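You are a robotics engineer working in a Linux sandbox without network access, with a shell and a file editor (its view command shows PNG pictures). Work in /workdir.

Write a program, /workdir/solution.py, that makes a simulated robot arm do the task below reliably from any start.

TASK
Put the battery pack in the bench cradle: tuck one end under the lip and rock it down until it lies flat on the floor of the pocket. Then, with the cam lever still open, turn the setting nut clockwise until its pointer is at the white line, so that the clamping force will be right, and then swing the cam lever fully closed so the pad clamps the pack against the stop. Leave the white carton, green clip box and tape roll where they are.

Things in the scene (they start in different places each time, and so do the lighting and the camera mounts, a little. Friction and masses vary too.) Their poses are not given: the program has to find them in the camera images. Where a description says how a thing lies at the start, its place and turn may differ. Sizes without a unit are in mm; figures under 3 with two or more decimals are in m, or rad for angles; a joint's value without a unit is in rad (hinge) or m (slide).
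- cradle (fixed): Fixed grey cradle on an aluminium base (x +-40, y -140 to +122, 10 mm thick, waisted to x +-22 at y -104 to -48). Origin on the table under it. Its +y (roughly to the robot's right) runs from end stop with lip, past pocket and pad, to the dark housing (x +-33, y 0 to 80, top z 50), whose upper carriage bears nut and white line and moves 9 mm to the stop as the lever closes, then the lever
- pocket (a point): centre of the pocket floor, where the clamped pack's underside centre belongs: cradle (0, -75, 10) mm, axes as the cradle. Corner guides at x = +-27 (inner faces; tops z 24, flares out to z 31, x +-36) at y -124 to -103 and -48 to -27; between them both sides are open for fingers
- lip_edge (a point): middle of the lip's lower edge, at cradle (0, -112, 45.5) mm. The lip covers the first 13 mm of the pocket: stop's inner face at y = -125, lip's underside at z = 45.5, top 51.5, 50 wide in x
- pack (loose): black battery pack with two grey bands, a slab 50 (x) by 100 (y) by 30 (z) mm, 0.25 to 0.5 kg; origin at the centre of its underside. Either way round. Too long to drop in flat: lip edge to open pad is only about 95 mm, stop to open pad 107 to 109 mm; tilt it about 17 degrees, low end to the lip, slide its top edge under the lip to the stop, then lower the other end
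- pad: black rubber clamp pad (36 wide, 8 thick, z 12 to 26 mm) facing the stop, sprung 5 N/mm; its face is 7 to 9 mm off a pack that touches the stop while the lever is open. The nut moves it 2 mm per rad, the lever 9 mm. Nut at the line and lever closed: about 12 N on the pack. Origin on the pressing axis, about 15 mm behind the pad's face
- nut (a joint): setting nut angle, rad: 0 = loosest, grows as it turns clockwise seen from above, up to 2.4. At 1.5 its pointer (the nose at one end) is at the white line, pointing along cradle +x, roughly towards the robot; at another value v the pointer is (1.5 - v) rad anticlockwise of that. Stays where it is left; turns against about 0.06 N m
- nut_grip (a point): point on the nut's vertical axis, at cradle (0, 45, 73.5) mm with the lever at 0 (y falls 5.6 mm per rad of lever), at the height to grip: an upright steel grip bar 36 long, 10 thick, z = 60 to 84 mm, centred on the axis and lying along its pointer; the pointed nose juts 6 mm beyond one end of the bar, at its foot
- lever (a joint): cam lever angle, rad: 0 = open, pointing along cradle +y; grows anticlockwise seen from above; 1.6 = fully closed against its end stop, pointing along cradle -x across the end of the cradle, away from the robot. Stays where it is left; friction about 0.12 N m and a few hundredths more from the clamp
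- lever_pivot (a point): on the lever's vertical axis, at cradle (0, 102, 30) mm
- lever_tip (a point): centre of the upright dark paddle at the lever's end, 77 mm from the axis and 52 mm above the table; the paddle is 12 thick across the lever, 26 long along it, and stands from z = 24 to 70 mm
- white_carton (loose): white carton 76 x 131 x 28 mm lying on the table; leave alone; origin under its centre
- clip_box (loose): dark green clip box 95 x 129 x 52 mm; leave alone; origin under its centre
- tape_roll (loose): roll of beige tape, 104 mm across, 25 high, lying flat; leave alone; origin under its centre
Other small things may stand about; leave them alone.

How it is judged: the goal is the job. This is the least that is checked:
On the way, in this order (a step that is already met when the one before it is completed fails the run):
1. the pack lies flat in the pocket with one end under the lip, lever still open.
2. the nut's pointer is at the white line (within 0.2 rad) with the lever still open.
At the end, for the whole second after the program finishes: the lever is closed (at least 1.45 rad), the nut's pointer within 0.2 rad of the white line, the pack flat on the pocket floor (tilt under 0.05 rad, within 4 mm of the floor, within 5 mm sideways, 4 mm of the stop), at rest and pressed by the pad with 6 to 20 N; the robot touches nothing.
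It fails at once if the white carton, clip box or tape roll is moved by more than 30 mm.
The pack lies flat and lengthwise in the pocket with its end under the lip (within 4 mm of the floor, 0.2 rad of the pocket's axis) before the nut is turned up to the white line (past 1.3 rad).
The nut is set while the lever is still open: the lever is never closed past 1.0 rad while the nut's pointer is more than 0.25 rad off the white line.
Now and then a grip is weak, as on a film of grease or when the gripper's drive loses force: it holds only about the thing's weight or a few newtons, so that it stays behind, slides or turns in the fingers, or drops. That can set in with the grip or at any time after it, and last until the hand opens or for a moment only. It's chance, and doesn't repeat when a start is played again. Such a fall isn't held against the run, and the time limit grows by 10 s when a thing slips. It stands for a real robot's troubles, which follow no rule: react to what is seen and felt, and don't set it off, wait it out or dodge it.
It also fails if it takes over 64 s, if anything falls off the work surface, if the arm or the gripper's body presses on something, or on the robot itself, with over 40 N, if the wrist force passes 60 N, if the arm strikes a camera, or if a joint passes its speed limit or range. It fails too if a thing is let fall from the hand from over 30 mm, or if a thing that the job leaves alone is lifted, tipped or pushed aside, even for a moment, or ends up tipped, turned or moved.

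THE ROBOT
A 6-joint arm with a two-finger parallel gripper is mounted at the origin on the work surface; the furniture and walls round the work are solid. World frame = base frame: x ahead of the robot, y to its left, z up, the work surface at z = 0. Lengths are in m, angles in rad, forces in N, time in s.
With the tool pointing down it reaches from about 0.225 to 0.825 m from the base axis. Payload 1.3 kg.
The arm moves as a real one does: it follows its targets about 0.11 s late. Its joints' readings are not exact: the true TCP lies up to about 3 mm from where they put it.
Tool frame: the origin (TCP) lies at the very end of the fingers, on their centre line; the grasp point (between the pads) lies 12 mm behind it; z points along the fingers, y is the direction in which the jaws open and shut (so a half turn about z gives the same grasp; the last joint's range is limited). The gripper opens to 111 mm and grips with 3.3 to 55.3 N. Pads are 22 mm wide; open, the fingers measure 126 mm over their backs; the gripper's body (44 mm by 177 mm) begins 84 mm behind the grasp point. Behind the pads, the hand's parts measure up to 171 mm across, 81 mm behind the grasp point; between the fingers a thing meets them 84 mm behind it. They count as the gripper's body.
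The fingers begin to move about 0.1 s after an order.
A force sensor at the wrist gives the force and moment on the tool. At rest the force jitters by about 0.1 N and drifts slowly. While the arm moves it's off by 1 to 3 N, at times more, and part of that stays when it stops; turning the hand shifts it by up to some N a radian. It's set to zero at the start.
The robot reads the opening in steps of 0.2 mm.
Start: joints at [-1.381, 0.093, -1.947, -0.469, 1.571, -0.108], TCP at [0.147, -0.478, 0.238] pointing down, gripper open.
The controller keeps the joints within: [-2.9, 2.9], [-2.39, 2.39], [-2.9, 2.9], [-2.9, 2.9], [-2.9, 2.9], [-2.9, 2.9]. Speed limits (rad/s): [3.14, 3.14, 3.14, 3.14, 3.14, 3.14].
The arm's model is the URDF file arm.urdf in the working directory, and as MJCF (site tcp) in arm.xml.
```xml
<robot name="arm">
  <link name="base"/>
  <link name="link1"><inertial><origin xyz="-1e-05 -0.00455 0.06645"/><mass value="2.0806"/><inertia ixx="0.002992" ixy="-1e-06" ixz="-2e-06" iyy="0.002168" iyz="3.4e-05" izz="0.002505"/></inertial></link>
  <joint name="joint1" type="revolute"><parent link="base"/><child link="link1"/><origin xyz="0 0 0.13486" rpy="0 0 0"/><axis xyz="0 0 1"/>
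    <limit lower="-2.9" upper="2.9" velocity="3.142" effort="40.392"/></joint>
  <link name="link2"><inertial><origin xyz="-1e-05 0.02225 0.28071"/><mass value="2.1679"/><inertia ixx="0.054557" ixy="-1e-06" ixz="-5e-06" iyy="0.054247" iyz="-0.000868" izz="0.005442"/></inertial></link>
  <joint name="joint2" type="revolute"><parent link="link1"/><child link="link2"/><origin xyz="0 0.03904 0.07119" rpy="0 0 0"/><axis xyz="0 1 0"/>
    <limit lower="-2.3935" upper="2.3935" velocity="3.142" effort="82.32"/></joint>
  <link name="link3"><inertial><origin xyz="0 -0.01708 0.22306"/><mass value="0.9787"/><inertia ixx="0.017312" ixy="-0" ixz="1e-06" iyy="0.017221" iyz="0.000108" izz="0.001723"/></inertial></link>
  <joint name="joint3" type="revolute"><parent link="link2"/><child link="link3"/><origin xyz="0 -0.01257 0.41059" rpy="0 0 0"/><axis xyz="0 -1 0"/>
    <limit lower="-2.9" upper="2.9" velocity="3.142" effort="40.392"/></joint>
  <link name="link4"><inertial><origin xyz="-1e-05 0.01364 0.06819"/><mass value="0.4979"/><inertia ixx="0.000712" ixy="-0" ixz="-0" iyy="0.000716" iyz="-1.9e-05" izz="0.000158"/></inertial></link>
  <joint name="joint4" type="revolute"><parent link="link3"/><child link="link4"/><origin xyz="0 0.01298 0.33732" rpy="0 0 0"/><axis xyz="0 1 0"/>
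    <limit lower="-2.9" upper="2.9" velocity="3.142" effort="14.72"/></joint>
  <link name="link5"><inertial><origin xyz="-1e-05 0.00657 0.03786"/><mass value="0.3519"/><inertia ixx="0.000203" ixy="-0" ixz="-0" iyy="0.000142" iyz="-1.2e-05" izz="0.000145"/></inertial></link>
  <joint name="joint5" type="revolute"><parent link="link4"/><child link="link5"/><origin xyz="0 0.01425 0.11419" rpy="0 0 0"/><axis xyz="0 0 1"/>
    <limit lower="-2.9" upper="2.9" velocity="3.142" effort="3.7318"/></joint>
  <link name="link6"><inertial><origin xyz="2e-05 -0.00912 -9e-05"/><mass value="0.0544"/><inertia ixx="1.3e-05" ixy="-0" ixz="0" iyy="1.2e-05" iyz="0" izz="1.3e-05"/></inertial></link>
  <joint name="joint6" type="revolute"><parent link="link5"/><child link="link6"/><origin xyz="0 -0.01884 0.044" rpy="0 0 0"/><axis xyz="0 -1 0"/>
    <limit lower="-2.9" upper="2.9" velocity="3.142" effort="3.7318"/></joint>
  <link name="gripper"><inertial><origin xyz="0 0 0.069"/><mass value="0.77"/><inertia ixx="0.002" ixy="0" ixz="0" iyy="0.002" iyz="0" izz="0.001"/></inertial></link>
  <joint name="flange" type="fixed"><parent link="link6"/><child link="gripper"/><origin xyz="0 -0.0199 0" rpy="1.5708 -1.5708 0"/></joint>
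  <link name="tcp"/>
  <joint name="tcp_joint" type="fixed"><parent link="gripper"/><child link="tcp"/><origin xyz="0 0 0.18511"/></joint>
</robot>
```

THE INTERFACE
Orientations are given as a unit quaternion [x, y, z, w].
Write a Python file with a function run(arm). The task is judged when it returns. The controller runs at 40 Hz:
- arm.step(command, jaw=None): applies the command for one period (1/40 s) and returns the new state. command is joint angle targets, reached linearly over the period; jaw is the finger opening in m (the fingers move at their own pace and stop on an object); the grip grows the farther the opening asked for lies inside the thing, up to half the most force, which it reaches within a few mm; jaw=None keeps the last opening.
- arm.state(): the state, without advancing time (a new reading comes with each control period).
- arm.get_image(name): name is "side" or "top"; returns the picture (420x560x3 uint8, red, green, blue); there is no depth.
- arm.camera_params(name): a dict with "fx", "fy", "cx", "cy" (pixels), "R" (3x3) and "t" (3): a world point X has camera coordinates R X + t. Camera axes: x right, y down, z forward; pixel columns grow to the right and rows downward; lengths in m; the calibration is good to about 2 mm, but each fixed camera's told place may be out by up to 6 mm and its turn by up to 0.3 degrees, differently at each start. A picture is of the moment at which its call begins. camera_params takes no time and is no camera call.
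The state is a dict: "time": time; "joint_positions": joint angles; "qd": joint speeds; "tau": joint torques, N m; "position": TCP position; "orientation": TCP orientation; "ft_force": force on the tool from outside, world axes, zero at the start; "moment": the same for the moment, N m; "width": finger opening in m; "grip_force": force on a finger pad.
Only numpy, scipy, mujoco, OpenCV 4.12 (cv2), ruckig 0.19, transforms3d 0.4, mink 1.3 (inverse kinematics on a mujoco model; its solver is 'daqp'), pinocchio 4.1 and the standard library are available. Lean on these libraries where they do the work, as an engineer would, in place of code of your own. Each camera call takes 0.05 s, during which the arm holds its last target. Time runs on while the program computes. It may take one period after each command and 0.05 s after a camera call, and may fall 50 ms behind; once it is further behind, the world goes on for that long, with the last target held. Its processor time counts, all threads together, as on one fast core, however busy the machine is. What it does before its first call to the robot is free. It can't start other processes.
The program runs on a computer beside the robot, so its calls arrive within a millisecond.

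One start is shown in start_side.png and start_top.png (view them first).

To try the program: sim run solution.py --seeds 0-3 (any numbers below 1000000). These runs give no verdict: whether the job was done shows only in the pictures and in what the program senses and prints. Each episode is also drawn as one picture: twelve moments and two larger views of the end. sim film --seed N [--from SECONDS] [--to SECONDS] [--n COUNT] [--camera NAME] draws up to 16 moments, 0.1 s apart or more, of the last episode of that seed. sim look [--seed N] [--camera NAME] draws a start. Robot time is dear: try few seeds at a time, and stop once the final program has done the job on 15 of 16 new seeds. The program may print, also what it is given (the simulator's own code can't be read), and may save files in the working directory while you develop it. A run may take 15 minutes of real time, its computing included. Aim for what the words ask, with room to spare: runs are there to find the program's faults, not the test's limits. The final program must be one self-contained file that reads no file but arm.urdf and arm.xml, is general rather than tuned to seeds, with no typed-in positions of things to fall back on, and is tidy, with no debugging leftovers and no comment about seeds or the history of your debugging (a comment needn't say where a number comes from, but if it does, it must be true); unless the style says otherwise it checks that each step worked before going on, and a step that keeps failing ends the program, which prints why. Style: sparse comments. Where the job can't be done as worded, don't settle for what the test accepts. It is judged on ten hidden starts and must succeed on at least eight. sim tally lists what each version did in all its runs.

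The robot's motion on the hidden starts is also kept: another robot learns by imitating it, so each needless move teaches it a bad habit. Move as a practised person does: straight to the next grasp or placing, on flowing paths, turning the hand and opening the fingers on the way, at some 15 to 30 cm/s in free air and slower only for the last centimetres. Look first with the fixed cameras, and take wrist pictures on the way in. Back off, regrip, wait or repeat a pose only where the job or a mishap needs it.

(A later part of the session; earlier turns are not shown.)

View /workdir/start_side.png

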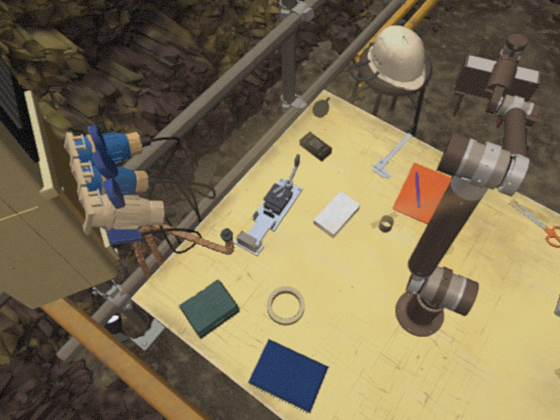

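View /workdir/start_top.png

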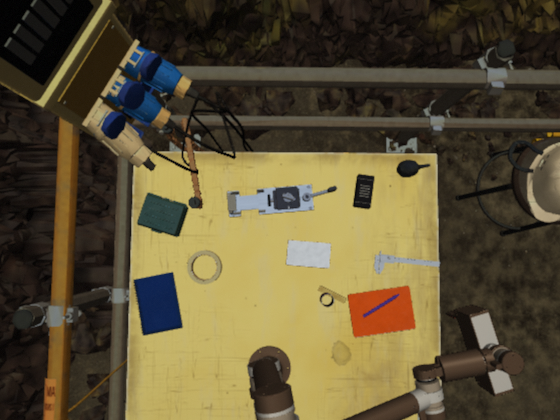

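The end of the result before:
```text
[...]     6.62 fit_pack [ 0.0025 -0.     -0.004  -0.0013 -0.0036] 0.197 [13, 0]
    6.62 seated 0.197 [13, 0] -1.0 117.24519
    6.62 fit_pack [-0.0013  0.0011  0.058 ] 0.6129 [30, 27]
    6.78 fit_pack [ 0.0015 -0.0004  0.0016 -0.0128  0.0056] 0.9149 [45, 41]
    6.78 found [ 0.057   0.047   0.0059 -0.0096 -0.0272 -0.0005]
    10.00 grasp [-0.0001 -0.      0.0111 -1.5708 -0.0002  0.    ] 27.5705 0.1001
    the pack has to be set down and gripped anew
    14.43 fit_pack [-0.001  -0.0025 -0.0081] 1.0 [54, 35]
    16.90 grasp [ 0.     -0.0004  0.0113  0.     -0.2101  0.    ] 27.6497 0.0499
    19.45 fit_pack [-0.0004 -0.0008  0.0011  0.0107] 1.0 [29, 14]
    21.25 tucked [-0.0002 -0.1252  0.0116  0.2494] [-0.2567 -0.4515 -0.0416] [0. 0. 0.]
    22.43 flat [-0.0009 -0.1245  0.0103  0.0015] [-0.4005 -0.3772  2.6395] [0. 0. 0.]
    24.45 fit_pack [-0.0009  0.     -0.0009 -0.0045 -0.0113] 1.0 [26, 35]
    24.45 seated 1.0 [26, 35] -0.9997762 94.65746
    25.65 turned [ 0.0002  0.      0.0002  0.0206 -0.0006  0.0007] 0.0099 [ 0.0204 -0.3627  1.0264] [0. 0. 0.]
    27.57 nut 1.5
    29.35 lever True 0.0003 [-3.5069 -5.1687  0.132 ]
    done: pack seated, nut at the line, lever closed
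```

```bash
cd /workdir; sed -n '1,100p' solution.py; sed -n '/    def find_pack/,/^# ---.* task/p' solution.py; grep -nE "dbg|mark\(|probe|seed" solution.py; awk 'length>120' solution.py; wc -l solution.py
```

```text
"""Tuck a battery pack into the bench cradle, set the nut, close the cam lever."""
from collections import deque
from itertools import product

import cv2
import mujoco
import numpy as np
from scipy.ndimage import gaussian_filter1d, map_coordinates
from scipy.spatial.transform import Rotation

cv2.setNumThreads(1)
MM = 1e-3
DT = 1 / 40
MAX_OPENING = 0.111


class Failure(Exception):
    """A step that cannot be made to work."""


class Mishap(Exception):
    """Something unforeseen has stopped a move; the step can be tried again."""


# ---------------------------------------------------------------- geometry

def frame(x=0.0, y=0.0, z=0.0, yaw=0.0, tilt=0.0, roll=0.0):
    """Pose to matrix; a positive tilt raises the +y end."""
    T = np.eye(4)
    T[:3, :3] = Rotation.from_euler("ZXY", [yaw, tilt, roll]).as_matrix()
    T[:3, 3] = x, y, z
    return T


def as_pose(T, near_yaw):
    yaw, tilt, roll = Rotation.from_matrix(T[:3, :3]).as_euler("ZXY")
    return np.r_[T[:3, 3], near_yaw + (yaw - near_yaw + np.pi) % (2 * np.pi) - np.pi, tilt, roll]


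def apply(T, points):
    return points @ T[:3, :3].T + T[:3, 3]


def prism(outline, z0, z1):
    return np.array([(x, y, z) for z in (z0, z1) for x, y in outline]) * MM


def box(x0, x1, y0, y1, z0, z1):
    return prism([(x0, y0), (x1, y0), (x1, y1), (x0, y1)], z0, z1)


def disc(radius, z0, z1, corners=24):
    a = np.arange(corners) * 2 * np.pi / corners
    return prism(radius * np.c_[np.cos(a), np.sin(a)], z0, z1)


def on_pad(y):
    """A pack in the pocket with its low edge on the floor at y and its other end propped on the pad."""
    return frame(0, y, 0.01, 0, np.arctan2(0.016, -0.017 - y)) @ frame(y=0.05)


PACK = box(-25, 25, -50, 50, 0, 30)
CRADLE_BASE = [box(-40, 40, -140, -104, 0, 10), box(-22, 22, -104, -48, 0, 10),
               box(-40, 40, -48, 122, 0, 10)]
HOUSING = box(-33, 33, 0, 80, 10, 58)
LIP = box(-27, 27, -137, -112, 10, 52)
PAD = box(-18, 18, -18, -9, 12, 26)
GUIDES = [box(x, x + 9, y, y + 21, 12, 31) for x in (-36, 27) for y in (-124, -48)]
CRADLE_TOP = [HOUSING, LIP, PAD, *GUIDES, box(-20, 10, 100, 190, 24, 40)]
SEAT = frame(0, -0.075, 0.01)
CRADLE_SPACE = box(-46, 46, -146, 200, 0, 70)
PADDLE = box(-6, 6, 64, 90, 24, 70)
NUT_BAR = box(-18, 18, -5, 5, 60, 84)
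NUT_FOOT = [disc(15, 58, 60), prism([(15, -5), (24, 0), (15, 5)], 58, 62)]
ROBOT_FOOT = disc(65, 0, 5)
HAND_PLATE = box(-83, 83, -20.3, 20.3, 185, 185)
HAND_BODY = box(-89, 89, -22, 22, 96, 185)


# ------------------------------------------------------------------ vision

def yellowness(image):
    return image @ np.float32([0.5, 0.5, -1.0])


def brightness(image):
    return image @ np.float32([1 / 3, 1 / 3, 1 / 3])


def whiteness(image):
    return image @ np.float32([-0.25, -0.25, 1.5])


class Camera:
    """Pinhole camera with a correction to its told place and turn."""

    def __init__(self, params):
        self.told_R = np.array(params["R"])
        self.told_place = -self.told_R.T @ params["t"]
        self.focal = np.array([params["fx"], params["fy"]])
    def find_pack(self):
        view, xs, ys = table_view(self.cameras["top"], self.images["top"], 0.03, 0.004)
        dark = table_classes(view)[2]
        layers = [(box(-35, 35, -60, 60, 0, 0), (-1,)), (box(-23, 23, -48, 48, 0, 0), (1,))]
        score, *self.x[self.PACK] = best_match([dark], xs, ys, layers, np.arange(0, np.pi, np.pi / 20))
        found = [self.sight("pack", name, self.placed(self.PACK), [PACK], brightness(image),
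                            self.cradle_parts(), (4, 3, 2)) for name, image in self.images.items()]
        if score < 0.6 or not any(found):
            raise Failure("the pack is not in the pictures")
        self.solve()
        pack = self.placed(self.PACK)
        for name, image in self.images.items():
            self.background[name] = shade(image)
            self.paint(name, self.background[name], [apply(pack, 1.2 * PACK)], 1.0)
        self.clutter = (yellowness(self.images["top"]) < 40).astype(np.float32)
        self.paint("top", self.clutter, [apply(pack, 1.2 * PACK), apply(self.cradle, CRADLE_SPACE)], 0.0)
        return pack

    def paint(self, name, canvas, parts, value):
        for part in parts:
            corners = cv2.convexHull(np.round(self.cameras[name].project(part)).astype(np.int32))
            cv2.fillConvexPoly(canvas, corners, value)

    def fit_pack(self, place, spread):
        """Fit the pack's outline near place(0): parameters, share found, points found per camera."""
        views = [(self.cameras[name], brightness(image),
                  self.cradle_parts() + self.hand_parts(name) + self.arm_parts(name),
                  self.x[self.BLEED["pack", name]])
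                 for name, image in self.images.items()]
        p, share, seen = fit_outline(views, place, np.zeros(len(spread)), spread, [PACK], (4, 3, 2, 2))
        return p, share, [len(points) for points, _, _ in seen]

    def pack_on_table(self, guess, least_points):
        """The pack's pose if it is seen lying flat on the table near the guess, else None."""
        p, share, counts = self.fit_pack(lambda p: guess @ frame(p[0], p[1], 0, p[2]), [0.01, 0.01, 0.2])
        pack = guess @ frame(p[0], p[1], 0, p[2])
        x, y, _ = (np.linalg.inv(self.cradle) @ pack)[:3, 3]
        on_cradle = abs(x) < 0.055 and -0.15 < y < 0.13
        fits = share > 0.8 and sum(counts) >= 35 and min(counts) >= least_points
        return pack if fits and not on_cradle else None

    def evidence(self):
        """Per camera: +1 where the pack covers the background, -1 where not, 0 where it cannot be told."""
        evidence = {}
        for name, image in self.images.items():
            contrast = np.maximum(self.background[name] - 0.25, 0.01)
            cover = ((self.background[name] - shade(image)) / contrast).clip(0, 1)
            evidence[name] = ((2 * cover - 1) * (2 * contrast).clip(0, 1)).astype(np.float32)
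            self.paint(name, evidence[name], self.hand_parts(name) + self.arm_parts(name), 0.0)
        return evidence

    def pack_is_seated(self):
        """Whether the pack is in the pocket, and the space it would fill if propped on the pad is free."""
        seat = self.cradle @ SEAT
        _, share, counts = self.fit_pack(lambda p: seat @ frame(*p), [0.002, 0.004, 0.004, 0.03, 0.08])
        space = []
        for name, evidence in self.evidence().items():
            mask = np.zeros(evidence.shape, np.uint8)
            self.paint(name, mask, [apply(self.cradle @ on_pad(-0.11), PACK)], 1)
            self.paint(name, mask, [apply(seat, box(-26, 26, -50, 52, 0, 30))], 0)
            space.append(evidence[mask > 0])
        space = np.concatenate(space)
        return share > 0.7 and sum(counts) >= 15 and space.sum() <= -0.4 * abs(space).sum()

    def search_pack(self):
        """Full pose of the pack after a mishap, or None if too little of it shows."""
        if self.pack_is_seated():
            return self.cradle @ SEAT
        evidence = self.evidence()
        view, xs, ys = table_view(self.cameras["top"], evidence["top"], 0.04, 0.004)
        score, x, y, yaw = best_match([view], xs, ys, [(PACK, (1,))], np.arange(0, np.pi, np.pi / 12))
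        if score < 0.2:
            return None
        pack = self.pack_on_table(frame(x, y, 0, yaw), 18)
        if pack is not None:
            return pack
        views = [(self.cameras[name], evidence[name]) for name in evidence]
        _, pose = max((fit_region(views, [x, y, 0.035, yaw, 0, roll], [0.008, 0.008, 0.02, 0.15, 0.3, 0.4])
                       for roll in (0, np.pi / 2)), key=lambda result: result[0])
        centre = frame(*pose)
        pack = centre @ frame(roll=np.pi * (centre[2, 2] < 0)) @ frame(z=-0.015)
        p, share, counts = self.fit_pack(lambda p: pack @ frame(*p), [0.002] * 3 + [0.05] * 2)
        if share < 0.7 or min(counts) < 18:
            return None
        pack = pack @ frame(*p)
        x, y, z, yaw, _, _ = as_pose(np.linalg.inv(self.cradle) @ pack, 0)
        if abs(x) < 0.004 and -0.072 < y < -0.046 and 0.012 < z < 0.025 and abs(np.sin(yaw)) < 0.12:
            return self.cradle @ on_pad(y - 0.049)
        return pack

    def on_clutter(self, points):
        """Share of these places at which the first picture showed something that is to be left alone."""
        pixels = self.cameras["top"].project(np.c_[points[:, :2], np.full(len(points), 0.025)])
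        return map_coordinates(self.clutter, [pixels[:, 1], pixels[:, 0]], order=1).mean()

    def lever_angle(self):
        camera, channel = self.cameras["top"], brightness(self.images["top"])

        def place(p):
            return self.cradle @ frame(y=0.102, yaw=p[0])

        angles = np.arange(0, 1.6, 0.04)
        spine = np.array([(0, y, 0.07) for y in (0.068, 0.077, 0.086)])
        pixels = np.array([camera.project(apply(place([a]), spine)) for a in angles])
        darkness = map_coordinates(channel, [pixels[..., 1], pixels[..., 0]], order=1).mean(1)
        guess = angles[np.argmax(darkness < darkness.min() + 0.25 * np.ptp(darkness))]
        return fit_outline([(camera, channel, [], 0.0)], place, [guess], [0.3], [PADDLE], (3, 2))[0][0]

    def nut_setting(self, lever):
        """The setting whose flat-shaded drawing best explains the pictures of the nut."""
        axis = self.cradle @ frame(y=0.045 - 0.0056 * lever)
        settings = np.arange(0, 2.41, 0.05)
        cost = np.zeros(len(settings))
        for name, camera in self.cameras.items():
            corner = np.round(camera.project(apply(axis, np.array([0, 0, 0.068])))).astype(int) - 13

            def fill(canvas, points, label):
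                pixels = (camera.project(points) - corner + 0.5) * 3 - 0.5
                cv2.fillConvexPoly(canvas, cv2.convexHull(np.round(pixels * 16).astype(np.int32)), label, shift=4)

            region = np.zeros((78, 78), np.uint8)
            fill(region, apply(axis, disc(22, 58, 60)), 1)
            region = region[1::3, 1::3] > 0
            seen = brightness(self.images[name][corner[1]:corner[1] + 26, corner[0]:corner[0] + 26])[region]
            for k, setting in enumerate(settings):
                T = axis @ frame(yaw=1.5 - setting)
                bar, labels = apply(T, NUT_BAR), np.zeros((78, 78), np.uint8)
                for part in NUT_FOOT:
                    fill(labels, apply(T, part), 1)
                fill(labels, bar, 2)
                fill(labels, bar[4:], 3)
                layers = cv2.resize(np.eye(4, dtype=np.float32)[labels], (26, 26), interpolation=cv2.INTER_AREA)
                A = cv2.GaussianBlur(layers, (5, 5), 0.6)[region]
                shades = np.linalg.solve(A.T @ A + 1e-3 * np.eye(4), A.T @ seen)
                cost[k] += np.log(np.mean((A @ shades - seen) ** 2))
        return settings[cost.argmin()]


# ------------------------------------------------------------------ motion

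def blend(start, *legs):
    """Waypoints, one a period, along overlapping legs given as (goal, start time, duration)."""
    t = np.arange(1, np.ceil(max(begin + span for _, begin, span in legs) / DT) + 1) * DT
    path, last = np.tile(np.array(start, float), (len(t), 1)), np.array(start, float)
    for goal, begin, span in legs:
        ramp = min(span / 2, 0.55)
        speed = 1 - np.cos(np.pi * (np.minimum(t - begin, begin + span - t) / ramp).clip(0, 1))
        path += np.outer(speed.cumsum() / speed.sum(), goal - last)
        last = np.array(goal, float)
    return path


def travel_time(a, b):
    return 0.55 + max(0.2, np.linalg.norm((b - a)[:3]) / 0.29, abs(b[3] - a[3]) / 1.8)


def at_height(pose, z):
    return np.r_[pose[:2], z, pose[3:]]


class Robot:
    """Cartesian control. A pose is (x, y, z, yaw, tilt, roll) of the hand frame, whose origin
    is the TCP, with z up the hand and x along the jaws."""

    TOOL_TO_HAND = np.array([[0.0, -1, 0], [-1, 0, 0], [0, 0, -1]])
    BALL = np.array([v / np.linalg.norm(v) for v in np.mgrid[-1:2, -1:2, -1:2].reshape(3, -1).T if v.any()])

    def __init__(self, arm):
        self.arm = arm
        self.model = mujoco.MjModel.from_xml_path("arm.xml")
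        self.data = mujoco.MjData(self.model)
        self.state = arm.state()
        self.q = np.array(self.state["joint_positions"])
        self.bias = np.zeros(6)
        self.pose = as_pose(self.hand_frame(self.q), self.q[0] + np.pi / 2 - self.q[5])
        self.jaw = self.state["width"]
        self.stride = np.zeros(6)
        self.carrying = False
        self.loads = deque([np.zeros(6)], maxlen=4)
        self.tare()

    def correct(self, bias):
        """Adopt a new estimate of the joint readings' error, without moving."""
        self.bias = bias.copy()
        self.pose = as_pose(self.hand_frame(self.q), self.pose[3])

    def hand_frame(self, joints):
        self.data.qpos[:] = joints + self.bias
        mujoco.mj_kinematics(self.model, self.data)
        T = np.eye(4)
        T[:3, :3] = self.data.site_xmat[0].reshape(3, 3) @ self.TOOL_TO_HAND
        T[:3, 3] = self.data.site_xpos[0]
        return T

    def jacobian(self):
        """At the joints last given to hand_frame."""
        J = np.zeros((6, 6))
        mujoco.mj_comPos(self.model, self.data)
        mujoco.mj_jacSite(self.model, self.data, J[:3], J[3:], 0)
        return J

    def links(self, joints):
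        """Convex stand-ins for the links, to tell what they hide from a camera."""
        up = self.hand_frame(joints)[:3, 2]
        P = self.data.xpos
        capsules = [(P[1] * [1, 1, 0.35], P[1], 0.048), (P[1], P[2], 0.07), (P[2], P[3], 0.06),
                    (P[3], P[4], 0.055), (P[4], P[6], 0.036), (P[7] + 0.02 * up, P[7] + 0.05 * up, 0.032)]
        return [np.vstack([a + r * self.BALL, b + r * self.BALL]) for a, b, r in capsules]

    @property
    def actual(self):
        return self.hand_frame(self.state["joint_positions"])

    def tare(self):
        self.rest, self.give = np.mean(self.loads, axis=0), np.zeros(6)

    @property
    def force(self):
        return (self.loads[-1] - self.rest)[:3]

    @property
    def moment(self):
        return (self.loads[-1] - self.rest)[3:]

    def send(self, pose):
        goal, q = frame(*pose), self.q.copy()
        for _ in range(3):
            T = self.hand_frame(q)
            error = np.r_[goal[:3, 3] - T[:3, 3], Rotation.from_matrix(goal[:3, :3] @ T[:3, :3].T).as_rotvec()]
            J = self.jacobian()
            q += np.linalg.solve(J.T @ J + 1e-6 * np.eye(6), J.T @ error)
        self.q = self.q + (q - self.q) / max(1.0, abs(q - self.q).max() / (2.5 * DT))
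        self.stride, self.pose = pose - self.pose, np.array(pose)
        self.state = self.arm.step(self.q, self.jaw)
        self.loads.append(np.r_[self.state["ft_force"], self.state["moment"]])
        if self.carrying and self.state["width"] < self.jaw + 0.003:
            self.carrying = False
            raise Mishap("the pack slipped out of the fingers")

    def hold(self, seconds):
        for _ in range(round(seconds / DT)):
            self.send(self.pose)

    def move(self, *legs):
        for pose in blend(self.pose, *legs):
            self.send(pose)

    def feel(self, path, until=lambda: False, limit=14.0):
        """Follow a path, giving way to contact. True if until() was met or the force limit ended it."""
        for pose in path:
            push = np.linalg.norm(self.force)
            if push > limit or until():
                return True
            if push > 3.2:
                self.give[:3] += self.force * (1 - 3.2 / push) * 1.6 * MM * DT
            self.send(pose + self.give)
        return False

    def relax(self):
        """Take the target back to where the hand is, which ends any pressing."""
        self.give = np.zeros(6)
        self.send(as_pose(self.actual, self.pose[3]))

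    def halt(self):
        """Stop at once if going down, else coast to rest."""
        stride = self.stride
        if stride[2] < 0:
            self.relax()
        else:
            for share in np.linspace(1, 0, 9)[1:]:
                self.send(self.pose + share * stride)

    @property
    def firm(self):
        return self.state["grip_force"] > 24

    def open(self, width):
        self.carrying, self.jaw = False, min(width, MAX_OPENING)
        for _ in range(round(0.8 / DT)):
            self.send(self.pose)
            if self.state["width"] > self.jaw - 0.008:
                return

    def close(self, width):
        self.jaw = width
        for _ in range(round(0.6 / DT)):
            self.send(self.pose)
            if self.firm:
                return

    def regrip(self):
        print("the grip is weak: gripping again")
        jaw, carrying = self.jaw, self.carrying
        self.open(self.state["width"] + 0.017)
        self.close(jaw)
        self.carrying = carrying

    def grip(self, width):
        self.close(width)
        if not self.firm:
            self.regrip()

    def reach(self, goal, clear_height, jaw, drop_time, until=lambda: False):
        """Rise if need be, cross at clear_height and come down on the goal, in one flowing move.

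        The fingers go to the opening jaw on the way. True if until() cut the move short.
        """
        over = at_height(goal, clear_height)
        rise = max(0.0, clear_height - self.pose[2])
        up = at_height(self.pose, self.pose[2] + rise)
        rise_time = 0.45 + rise / 0.25
        begin, span = (0.45 * rise_time if rise > 0.005 else 0.0), travel_time(up, over)
        self.tare()
        for pose in blend(self.pose, (up, 0, rise_time), (over, begin, span), (goal, begin + span - 0.4, drop_time)):
            if self.state["position"][2] > clear_height - 0.018:
                self.jaw = jaw
            self.send(pose)
            if np.linalg.norm(np.mean(self.loads, axis=0)[:3] - self.rest[:3]) > 22:
                self.relax()
                raise Mishap("the hand ran into something")
            if until():
                return True
        self.jaw = jaw
        return False


# -------------------------------------------------------------------- task
1035 solution.py
```

```bash
cd /workdir; grep -E "^\s*def " solution.py | sed 's/(.*//' | sort | uniq -d; wc -l p_*.py; sim run solution.py --seeds 2000-2007
```

```text
    def __init__
    def correct
  188 p_robot.py
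  290 p_scene.py
  354 p_task.py
  223 p_vision.py
 1055 total
seed 2000: ran (17.71 s, 0.08 s of it while the program computed)
  peaks (forces smoothed over 0.04 s; joint_speed as a share of its limit): {'wrist_N': 6.13, 'joint_speed': 0.56}
  printed:
    done: pack seated, nut at the line, lever closed
seed 2001: ran (18.05 s, 0.05 s of it while the program computed)
  peaks (forces smoothed over 0.04 s; joint_speed as a share of its limit): {'wrist_N': 8.44, 'joint_speed': 0.56}
  printed:
    done: pack seated, nut at the line, lever closed
seed 2002: ran (18.72 s, 0.07 s of it while the program computed)
  peaks (forces smoothed over 0.04 s; joint_speed as a share of its limit): {'wrist_N': 6.74, 'joint_speed': 0.56}
  printed:
    done: pack seated, nut at the line, lever closed
seed 2003: ran (17.91 s, 0.08 s of it while the program computed)
  peaks (forces smoothed over 0.04 s; joint_speed as a share of its limit): {'wrist_N': 7.03, 'joint_speed': 0.48}
  printed:
    done: pack seated, nut at the line, lever closed
seed 2004: ran (17.95 s, 0.07 s of it while the program computed)
  peaks (forces smoothed over 0.04 s; joint_speed as a share of its limit): {'wrist_N': 8.32, 'joint_speed': 0.53}
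  printed:
    done: pack seated, nut at the line, lever closed
seed 2005: ran (18.02 s, 0.07 s of it while the program computed)
  peaks (forces smoothed over 0.04 s; joint_speed as a share of its limit): {'wrist_N': 7.0, 'joint_speed': 0.56}
  printed:
    done: pack seated, nut at the line, lever closed
seed 2006: ran (17.88 s, 0.08 s of it while the program computed)
  peaks (forces smoothed over 0.04 s; joint_speed as a share of its limit): {'wrist_N': 6.38, 'joint_speed': 0.53}
  printed:
    done: pack seated, nut at the line, lever closed
seed 2007: ran (18.02 s, 0.07 s of it while the program computed)
  peaks (forces smoothed over 0.04 s; joint_speed as a share of its limit): {'wrist_N': 10.78, 'joint_speed': 0.56}
  printed:
    done: pack seated, nut at the line, lever closed
seed 2000 drawn, picture: /workdir/pics/film_63_2000.png
seed 2001 drawn, picture: /workdir/pics/film_63_2001.png
seed 2002 drawn, picture: /workdir/pics/film_63_2002.png
seed 2003 drawn, picture: /workdir/pics/film_63_2003.png
seed 2004 drawn, picture: /workdir/pics/film_63_2004.png
seed 2005 drawn, picture: /workdir/pics/film_63_2005.png
seed 2006 drawn, picture: /workdir/pics/film_63_2006.png
seed 2007 drawn, picture: /workdir/pics/film_63_2007.png
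8 run
```

```bash
cd /workdir; sim run solution.py --seeds 2008-2015 | grep -v drawn; sim tally | tail -4; python - <<'E'
import cv2,glob,numpy as np
ims=[]
for s in range(2000,2016):
    a=cv2.imread(sorted(glob.glob('pics/film_*_%d.png'%s))[-1]);ims.append(cv2.resize(a[675+110:675+290,600+190:600+410],None,fx=2.2,fy=2.2,interpolation=cv2.INTER_CUBIC))
cv2.imwrite('z.png',np.vstack([np.hstack(ims[i:i+4]) for i in range(0,16,4)]))
E
```

View /workdir/z.png

```text
seed 2008: ran (18.36 s, 0.13 s of it while the program computed)
  peaks (forces smoothed over 0.04 s; joint_speed as a share of its limit): {'wrist_N': 6.48, 'joint_speed': 0.56}
  printed:
    done: pack seated, nut at the line, lever closed
seed 2009: ran (18.53 s, 0.08 s of it while the program computed)
  peaks (forces smoothed over 0.04 s; joint_speed as a share of its limit): {'wrist_N': 6.72, 'joint_speed': 0.56}
  printed:
    done: pack seated, nut at the line, lever closed
seed 2010: ran (18.26 s, 0.16 s of it while the program computed)
  peaks (forces smoothed over 0.04 s; joint_speed as a share of its limit): {'wrist_N': 6.26, 'joint_speed': 0.56}
  printed:
    done: pack seated, nut at the line, lever closed
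seed 2011: ran (18.02 s, 0.09 s of it while the program computed)
  peaks (forces smoothed over 0.04 s; joint_speed as a share of its limit): {'wrist_N': 6.54, 'joint_speed': 0.56}
  printed:
    the pack has shifted in the fingers
    done: pack seated, nut at the line, lever closed
seed 2012: ran (18.01 s, 0.11 s of it while the program computed)
  peaks (forces smoothed over 0.04 s; joint_speed as a share of its limit): {'wrist_N': 6.38, 'joint_speed': 0.53}
  printed:
    done: pack seated, nut at the line, lever closed
seed 2013: ran (18.25 s, 0.05 s of it while the program computed)
  peaks (forces smoothed over 0.04 s; joint_speed as a share of its limit): {'wrist_N': 9.78, 'joint_speed': 0.56}
  printed:
    done: pack seated, nut at the line, lever closed
seed 2014: ran (17.57 s, 0.07 s of it while the program computed)
  peaks (forces smoothed over 0.04 s; joint_speed as a share of its limit): {'wrist_N': 7.59, 'joint_speed': 0.48}
  printed:
    done: pack seated, nut at the line, lever closed
seed 2015: ran (18.04 s, 0.07 s of it while the program computed)
  peaks (forces smoothed over 0.04 s; joint_speed as a share of its limit): {'wrist_N': 9.1, 'joint_speed': 0.54}
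  printed:
    done: pack seated, nut at the line, lever closed
8 run
version 23, f_m.py: 1 runs, on seeds 106; peak wrist force 7 N, highest fall 3 mm, largest shift of a thing to be left alone 0 mm
version 24, f_n.py: 1 runs, on seeds 107; peak wrist force 11 N, highest fall 25 mm, largest shift of a thing to be left alone 0 mm
version 25, f_o.py: 1 runs, on seeds 100; peak wrist force 7 N, highest fall 9 mm, largest shift of a thing to be left alone 15 mm
version 26, solution.py as it stands: 16 runs, on seeds 2000-2015; peak wrist force 11 N, highest fall 0 mm, largest shift of a thing to be left alone 0 mm
```

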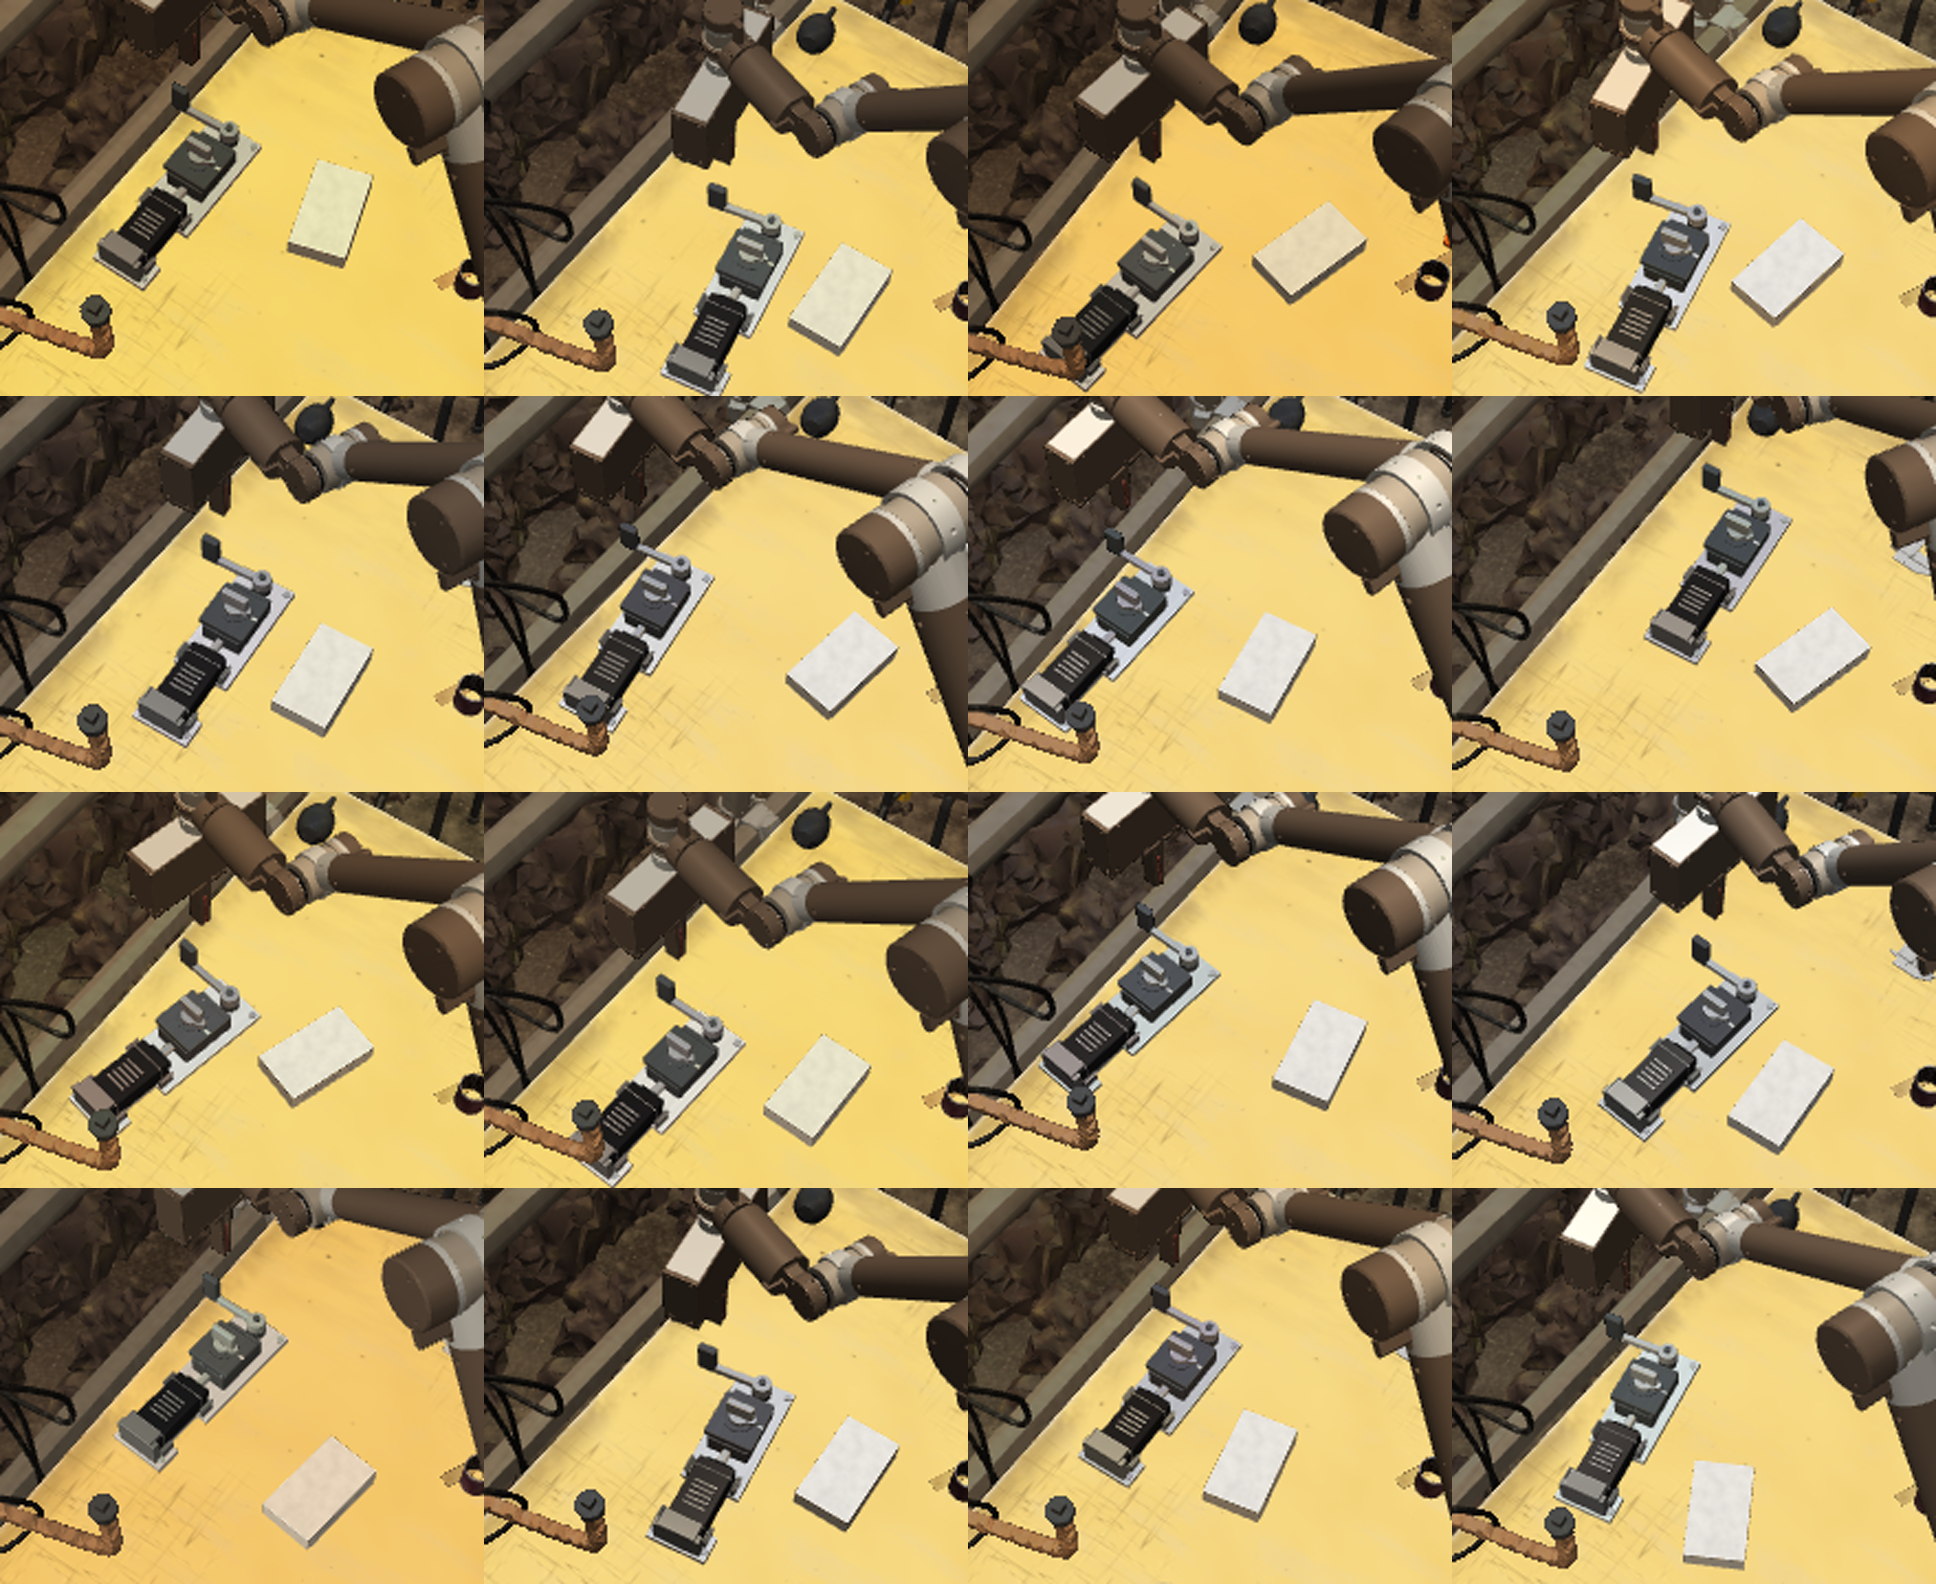

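```bash
cd /workdir; python - <<'E'
import pickle,cv2,numpy as np
L=pickle.load(open('log/72388.pkl','rb'))
for n,st,im in L['imgs']:
    if n!='top':continue
    f=im.astype(float);m=((f.min(2)>150)&(np.ptp(f,axis=2)<45)).astype(np.uint8);m=cv2.morphologyEx(m,cv2.MORPH_OPEN,np.ones((5,5)))
    k,l,s,c=cv2.connectedComponentsWithStats(m);print(round(st['time'],1),[(int(s[i,4]),c[i].round(1).tolist()) for i in range(1,k) if s[i,4]>500 and c[i][1]<300])
E
mkdir -p dev; mv a.pkl b.pkl c.pkl f.pkl g.pkl m.pkl res.pkl f_* t[0-9]*.py p_*.py all.py dev.py wrap.py vis.py proto.py show.py imgs.py mont.py capture.py *.sh cap log y.png z.png top.png side.png dev/; ls; sim tally solution.py | tail -1
```

```text
0.1 [(1029, [307.9, 253.6])]
2.9 [(1048, [307.9, 253.5])]
6.6 [(780, [303.5, 255.4])]
9.9 [(544, [318.7, 259.3])]
14.4 [(1065, [308.9, 256.6])]
16.9 [(1058, [308.9, 256.5])]
19.4 [(975, [310.7, 256.6])]
24.4 []
27.5 [(958, [306.9, 256.1])]
arm.urdf
arm.xml
dev
pics
solution.py
start_side.png
start_top.png
version 26, solution.py as it stands: 16 runs, on seeds 2000-2015; peak wrist force 11 N, highest fall 0 mm, largest shift of a thing to be left alone 0 mm
```

```bash
cd /workdir/dev; python - <<'E'
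import pickle,cv2,numpy as np
L=pickle.load(open('log/72388.pkl','rb'));T=[im for n,st,im in L['imgs'] if n=='top'];o=[]
for i in(1,2,4):
    v=cv2.resize(T[i][195:285,265:355,::-1],None,fx=6,fy=6,interpolation=cv2.INTER_CUBIC)
    for k in range(0,540,60): v[k]=(0,0,255);v[:,k]=(0,0,255)
    o.append(v)
cv2.imwrite('z.png',np.hstack(o))
E
```

View /workdir/dev/z.png

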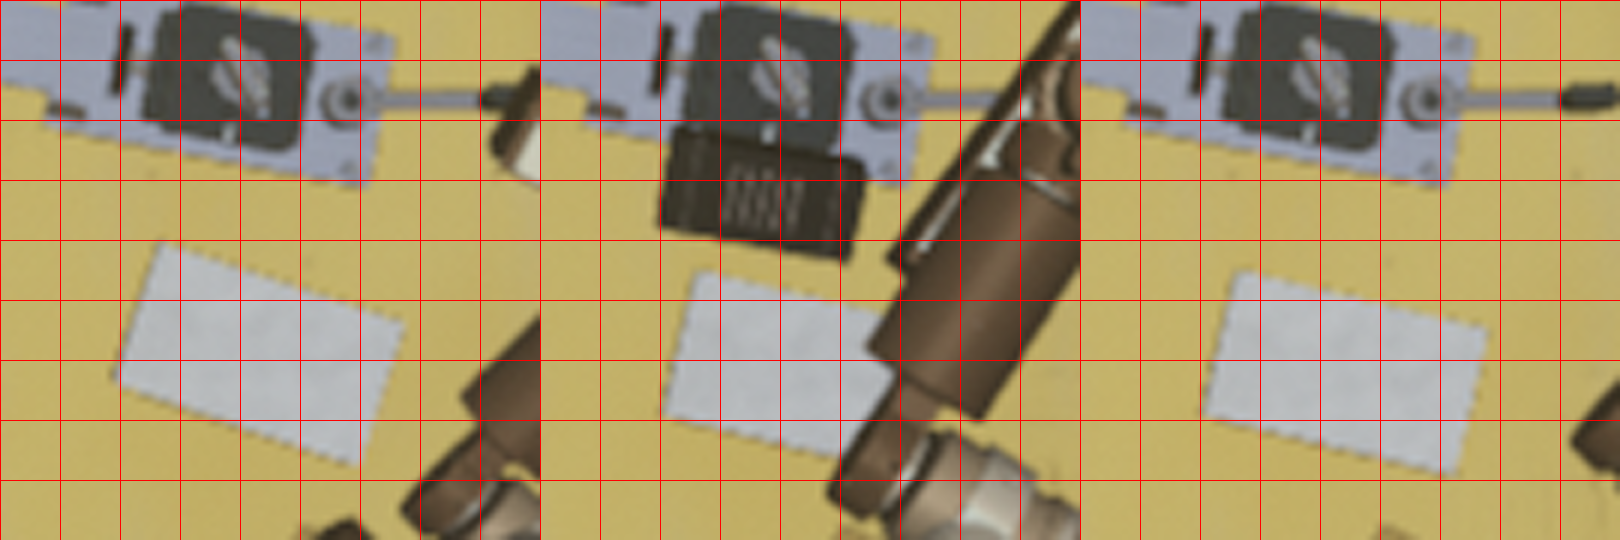

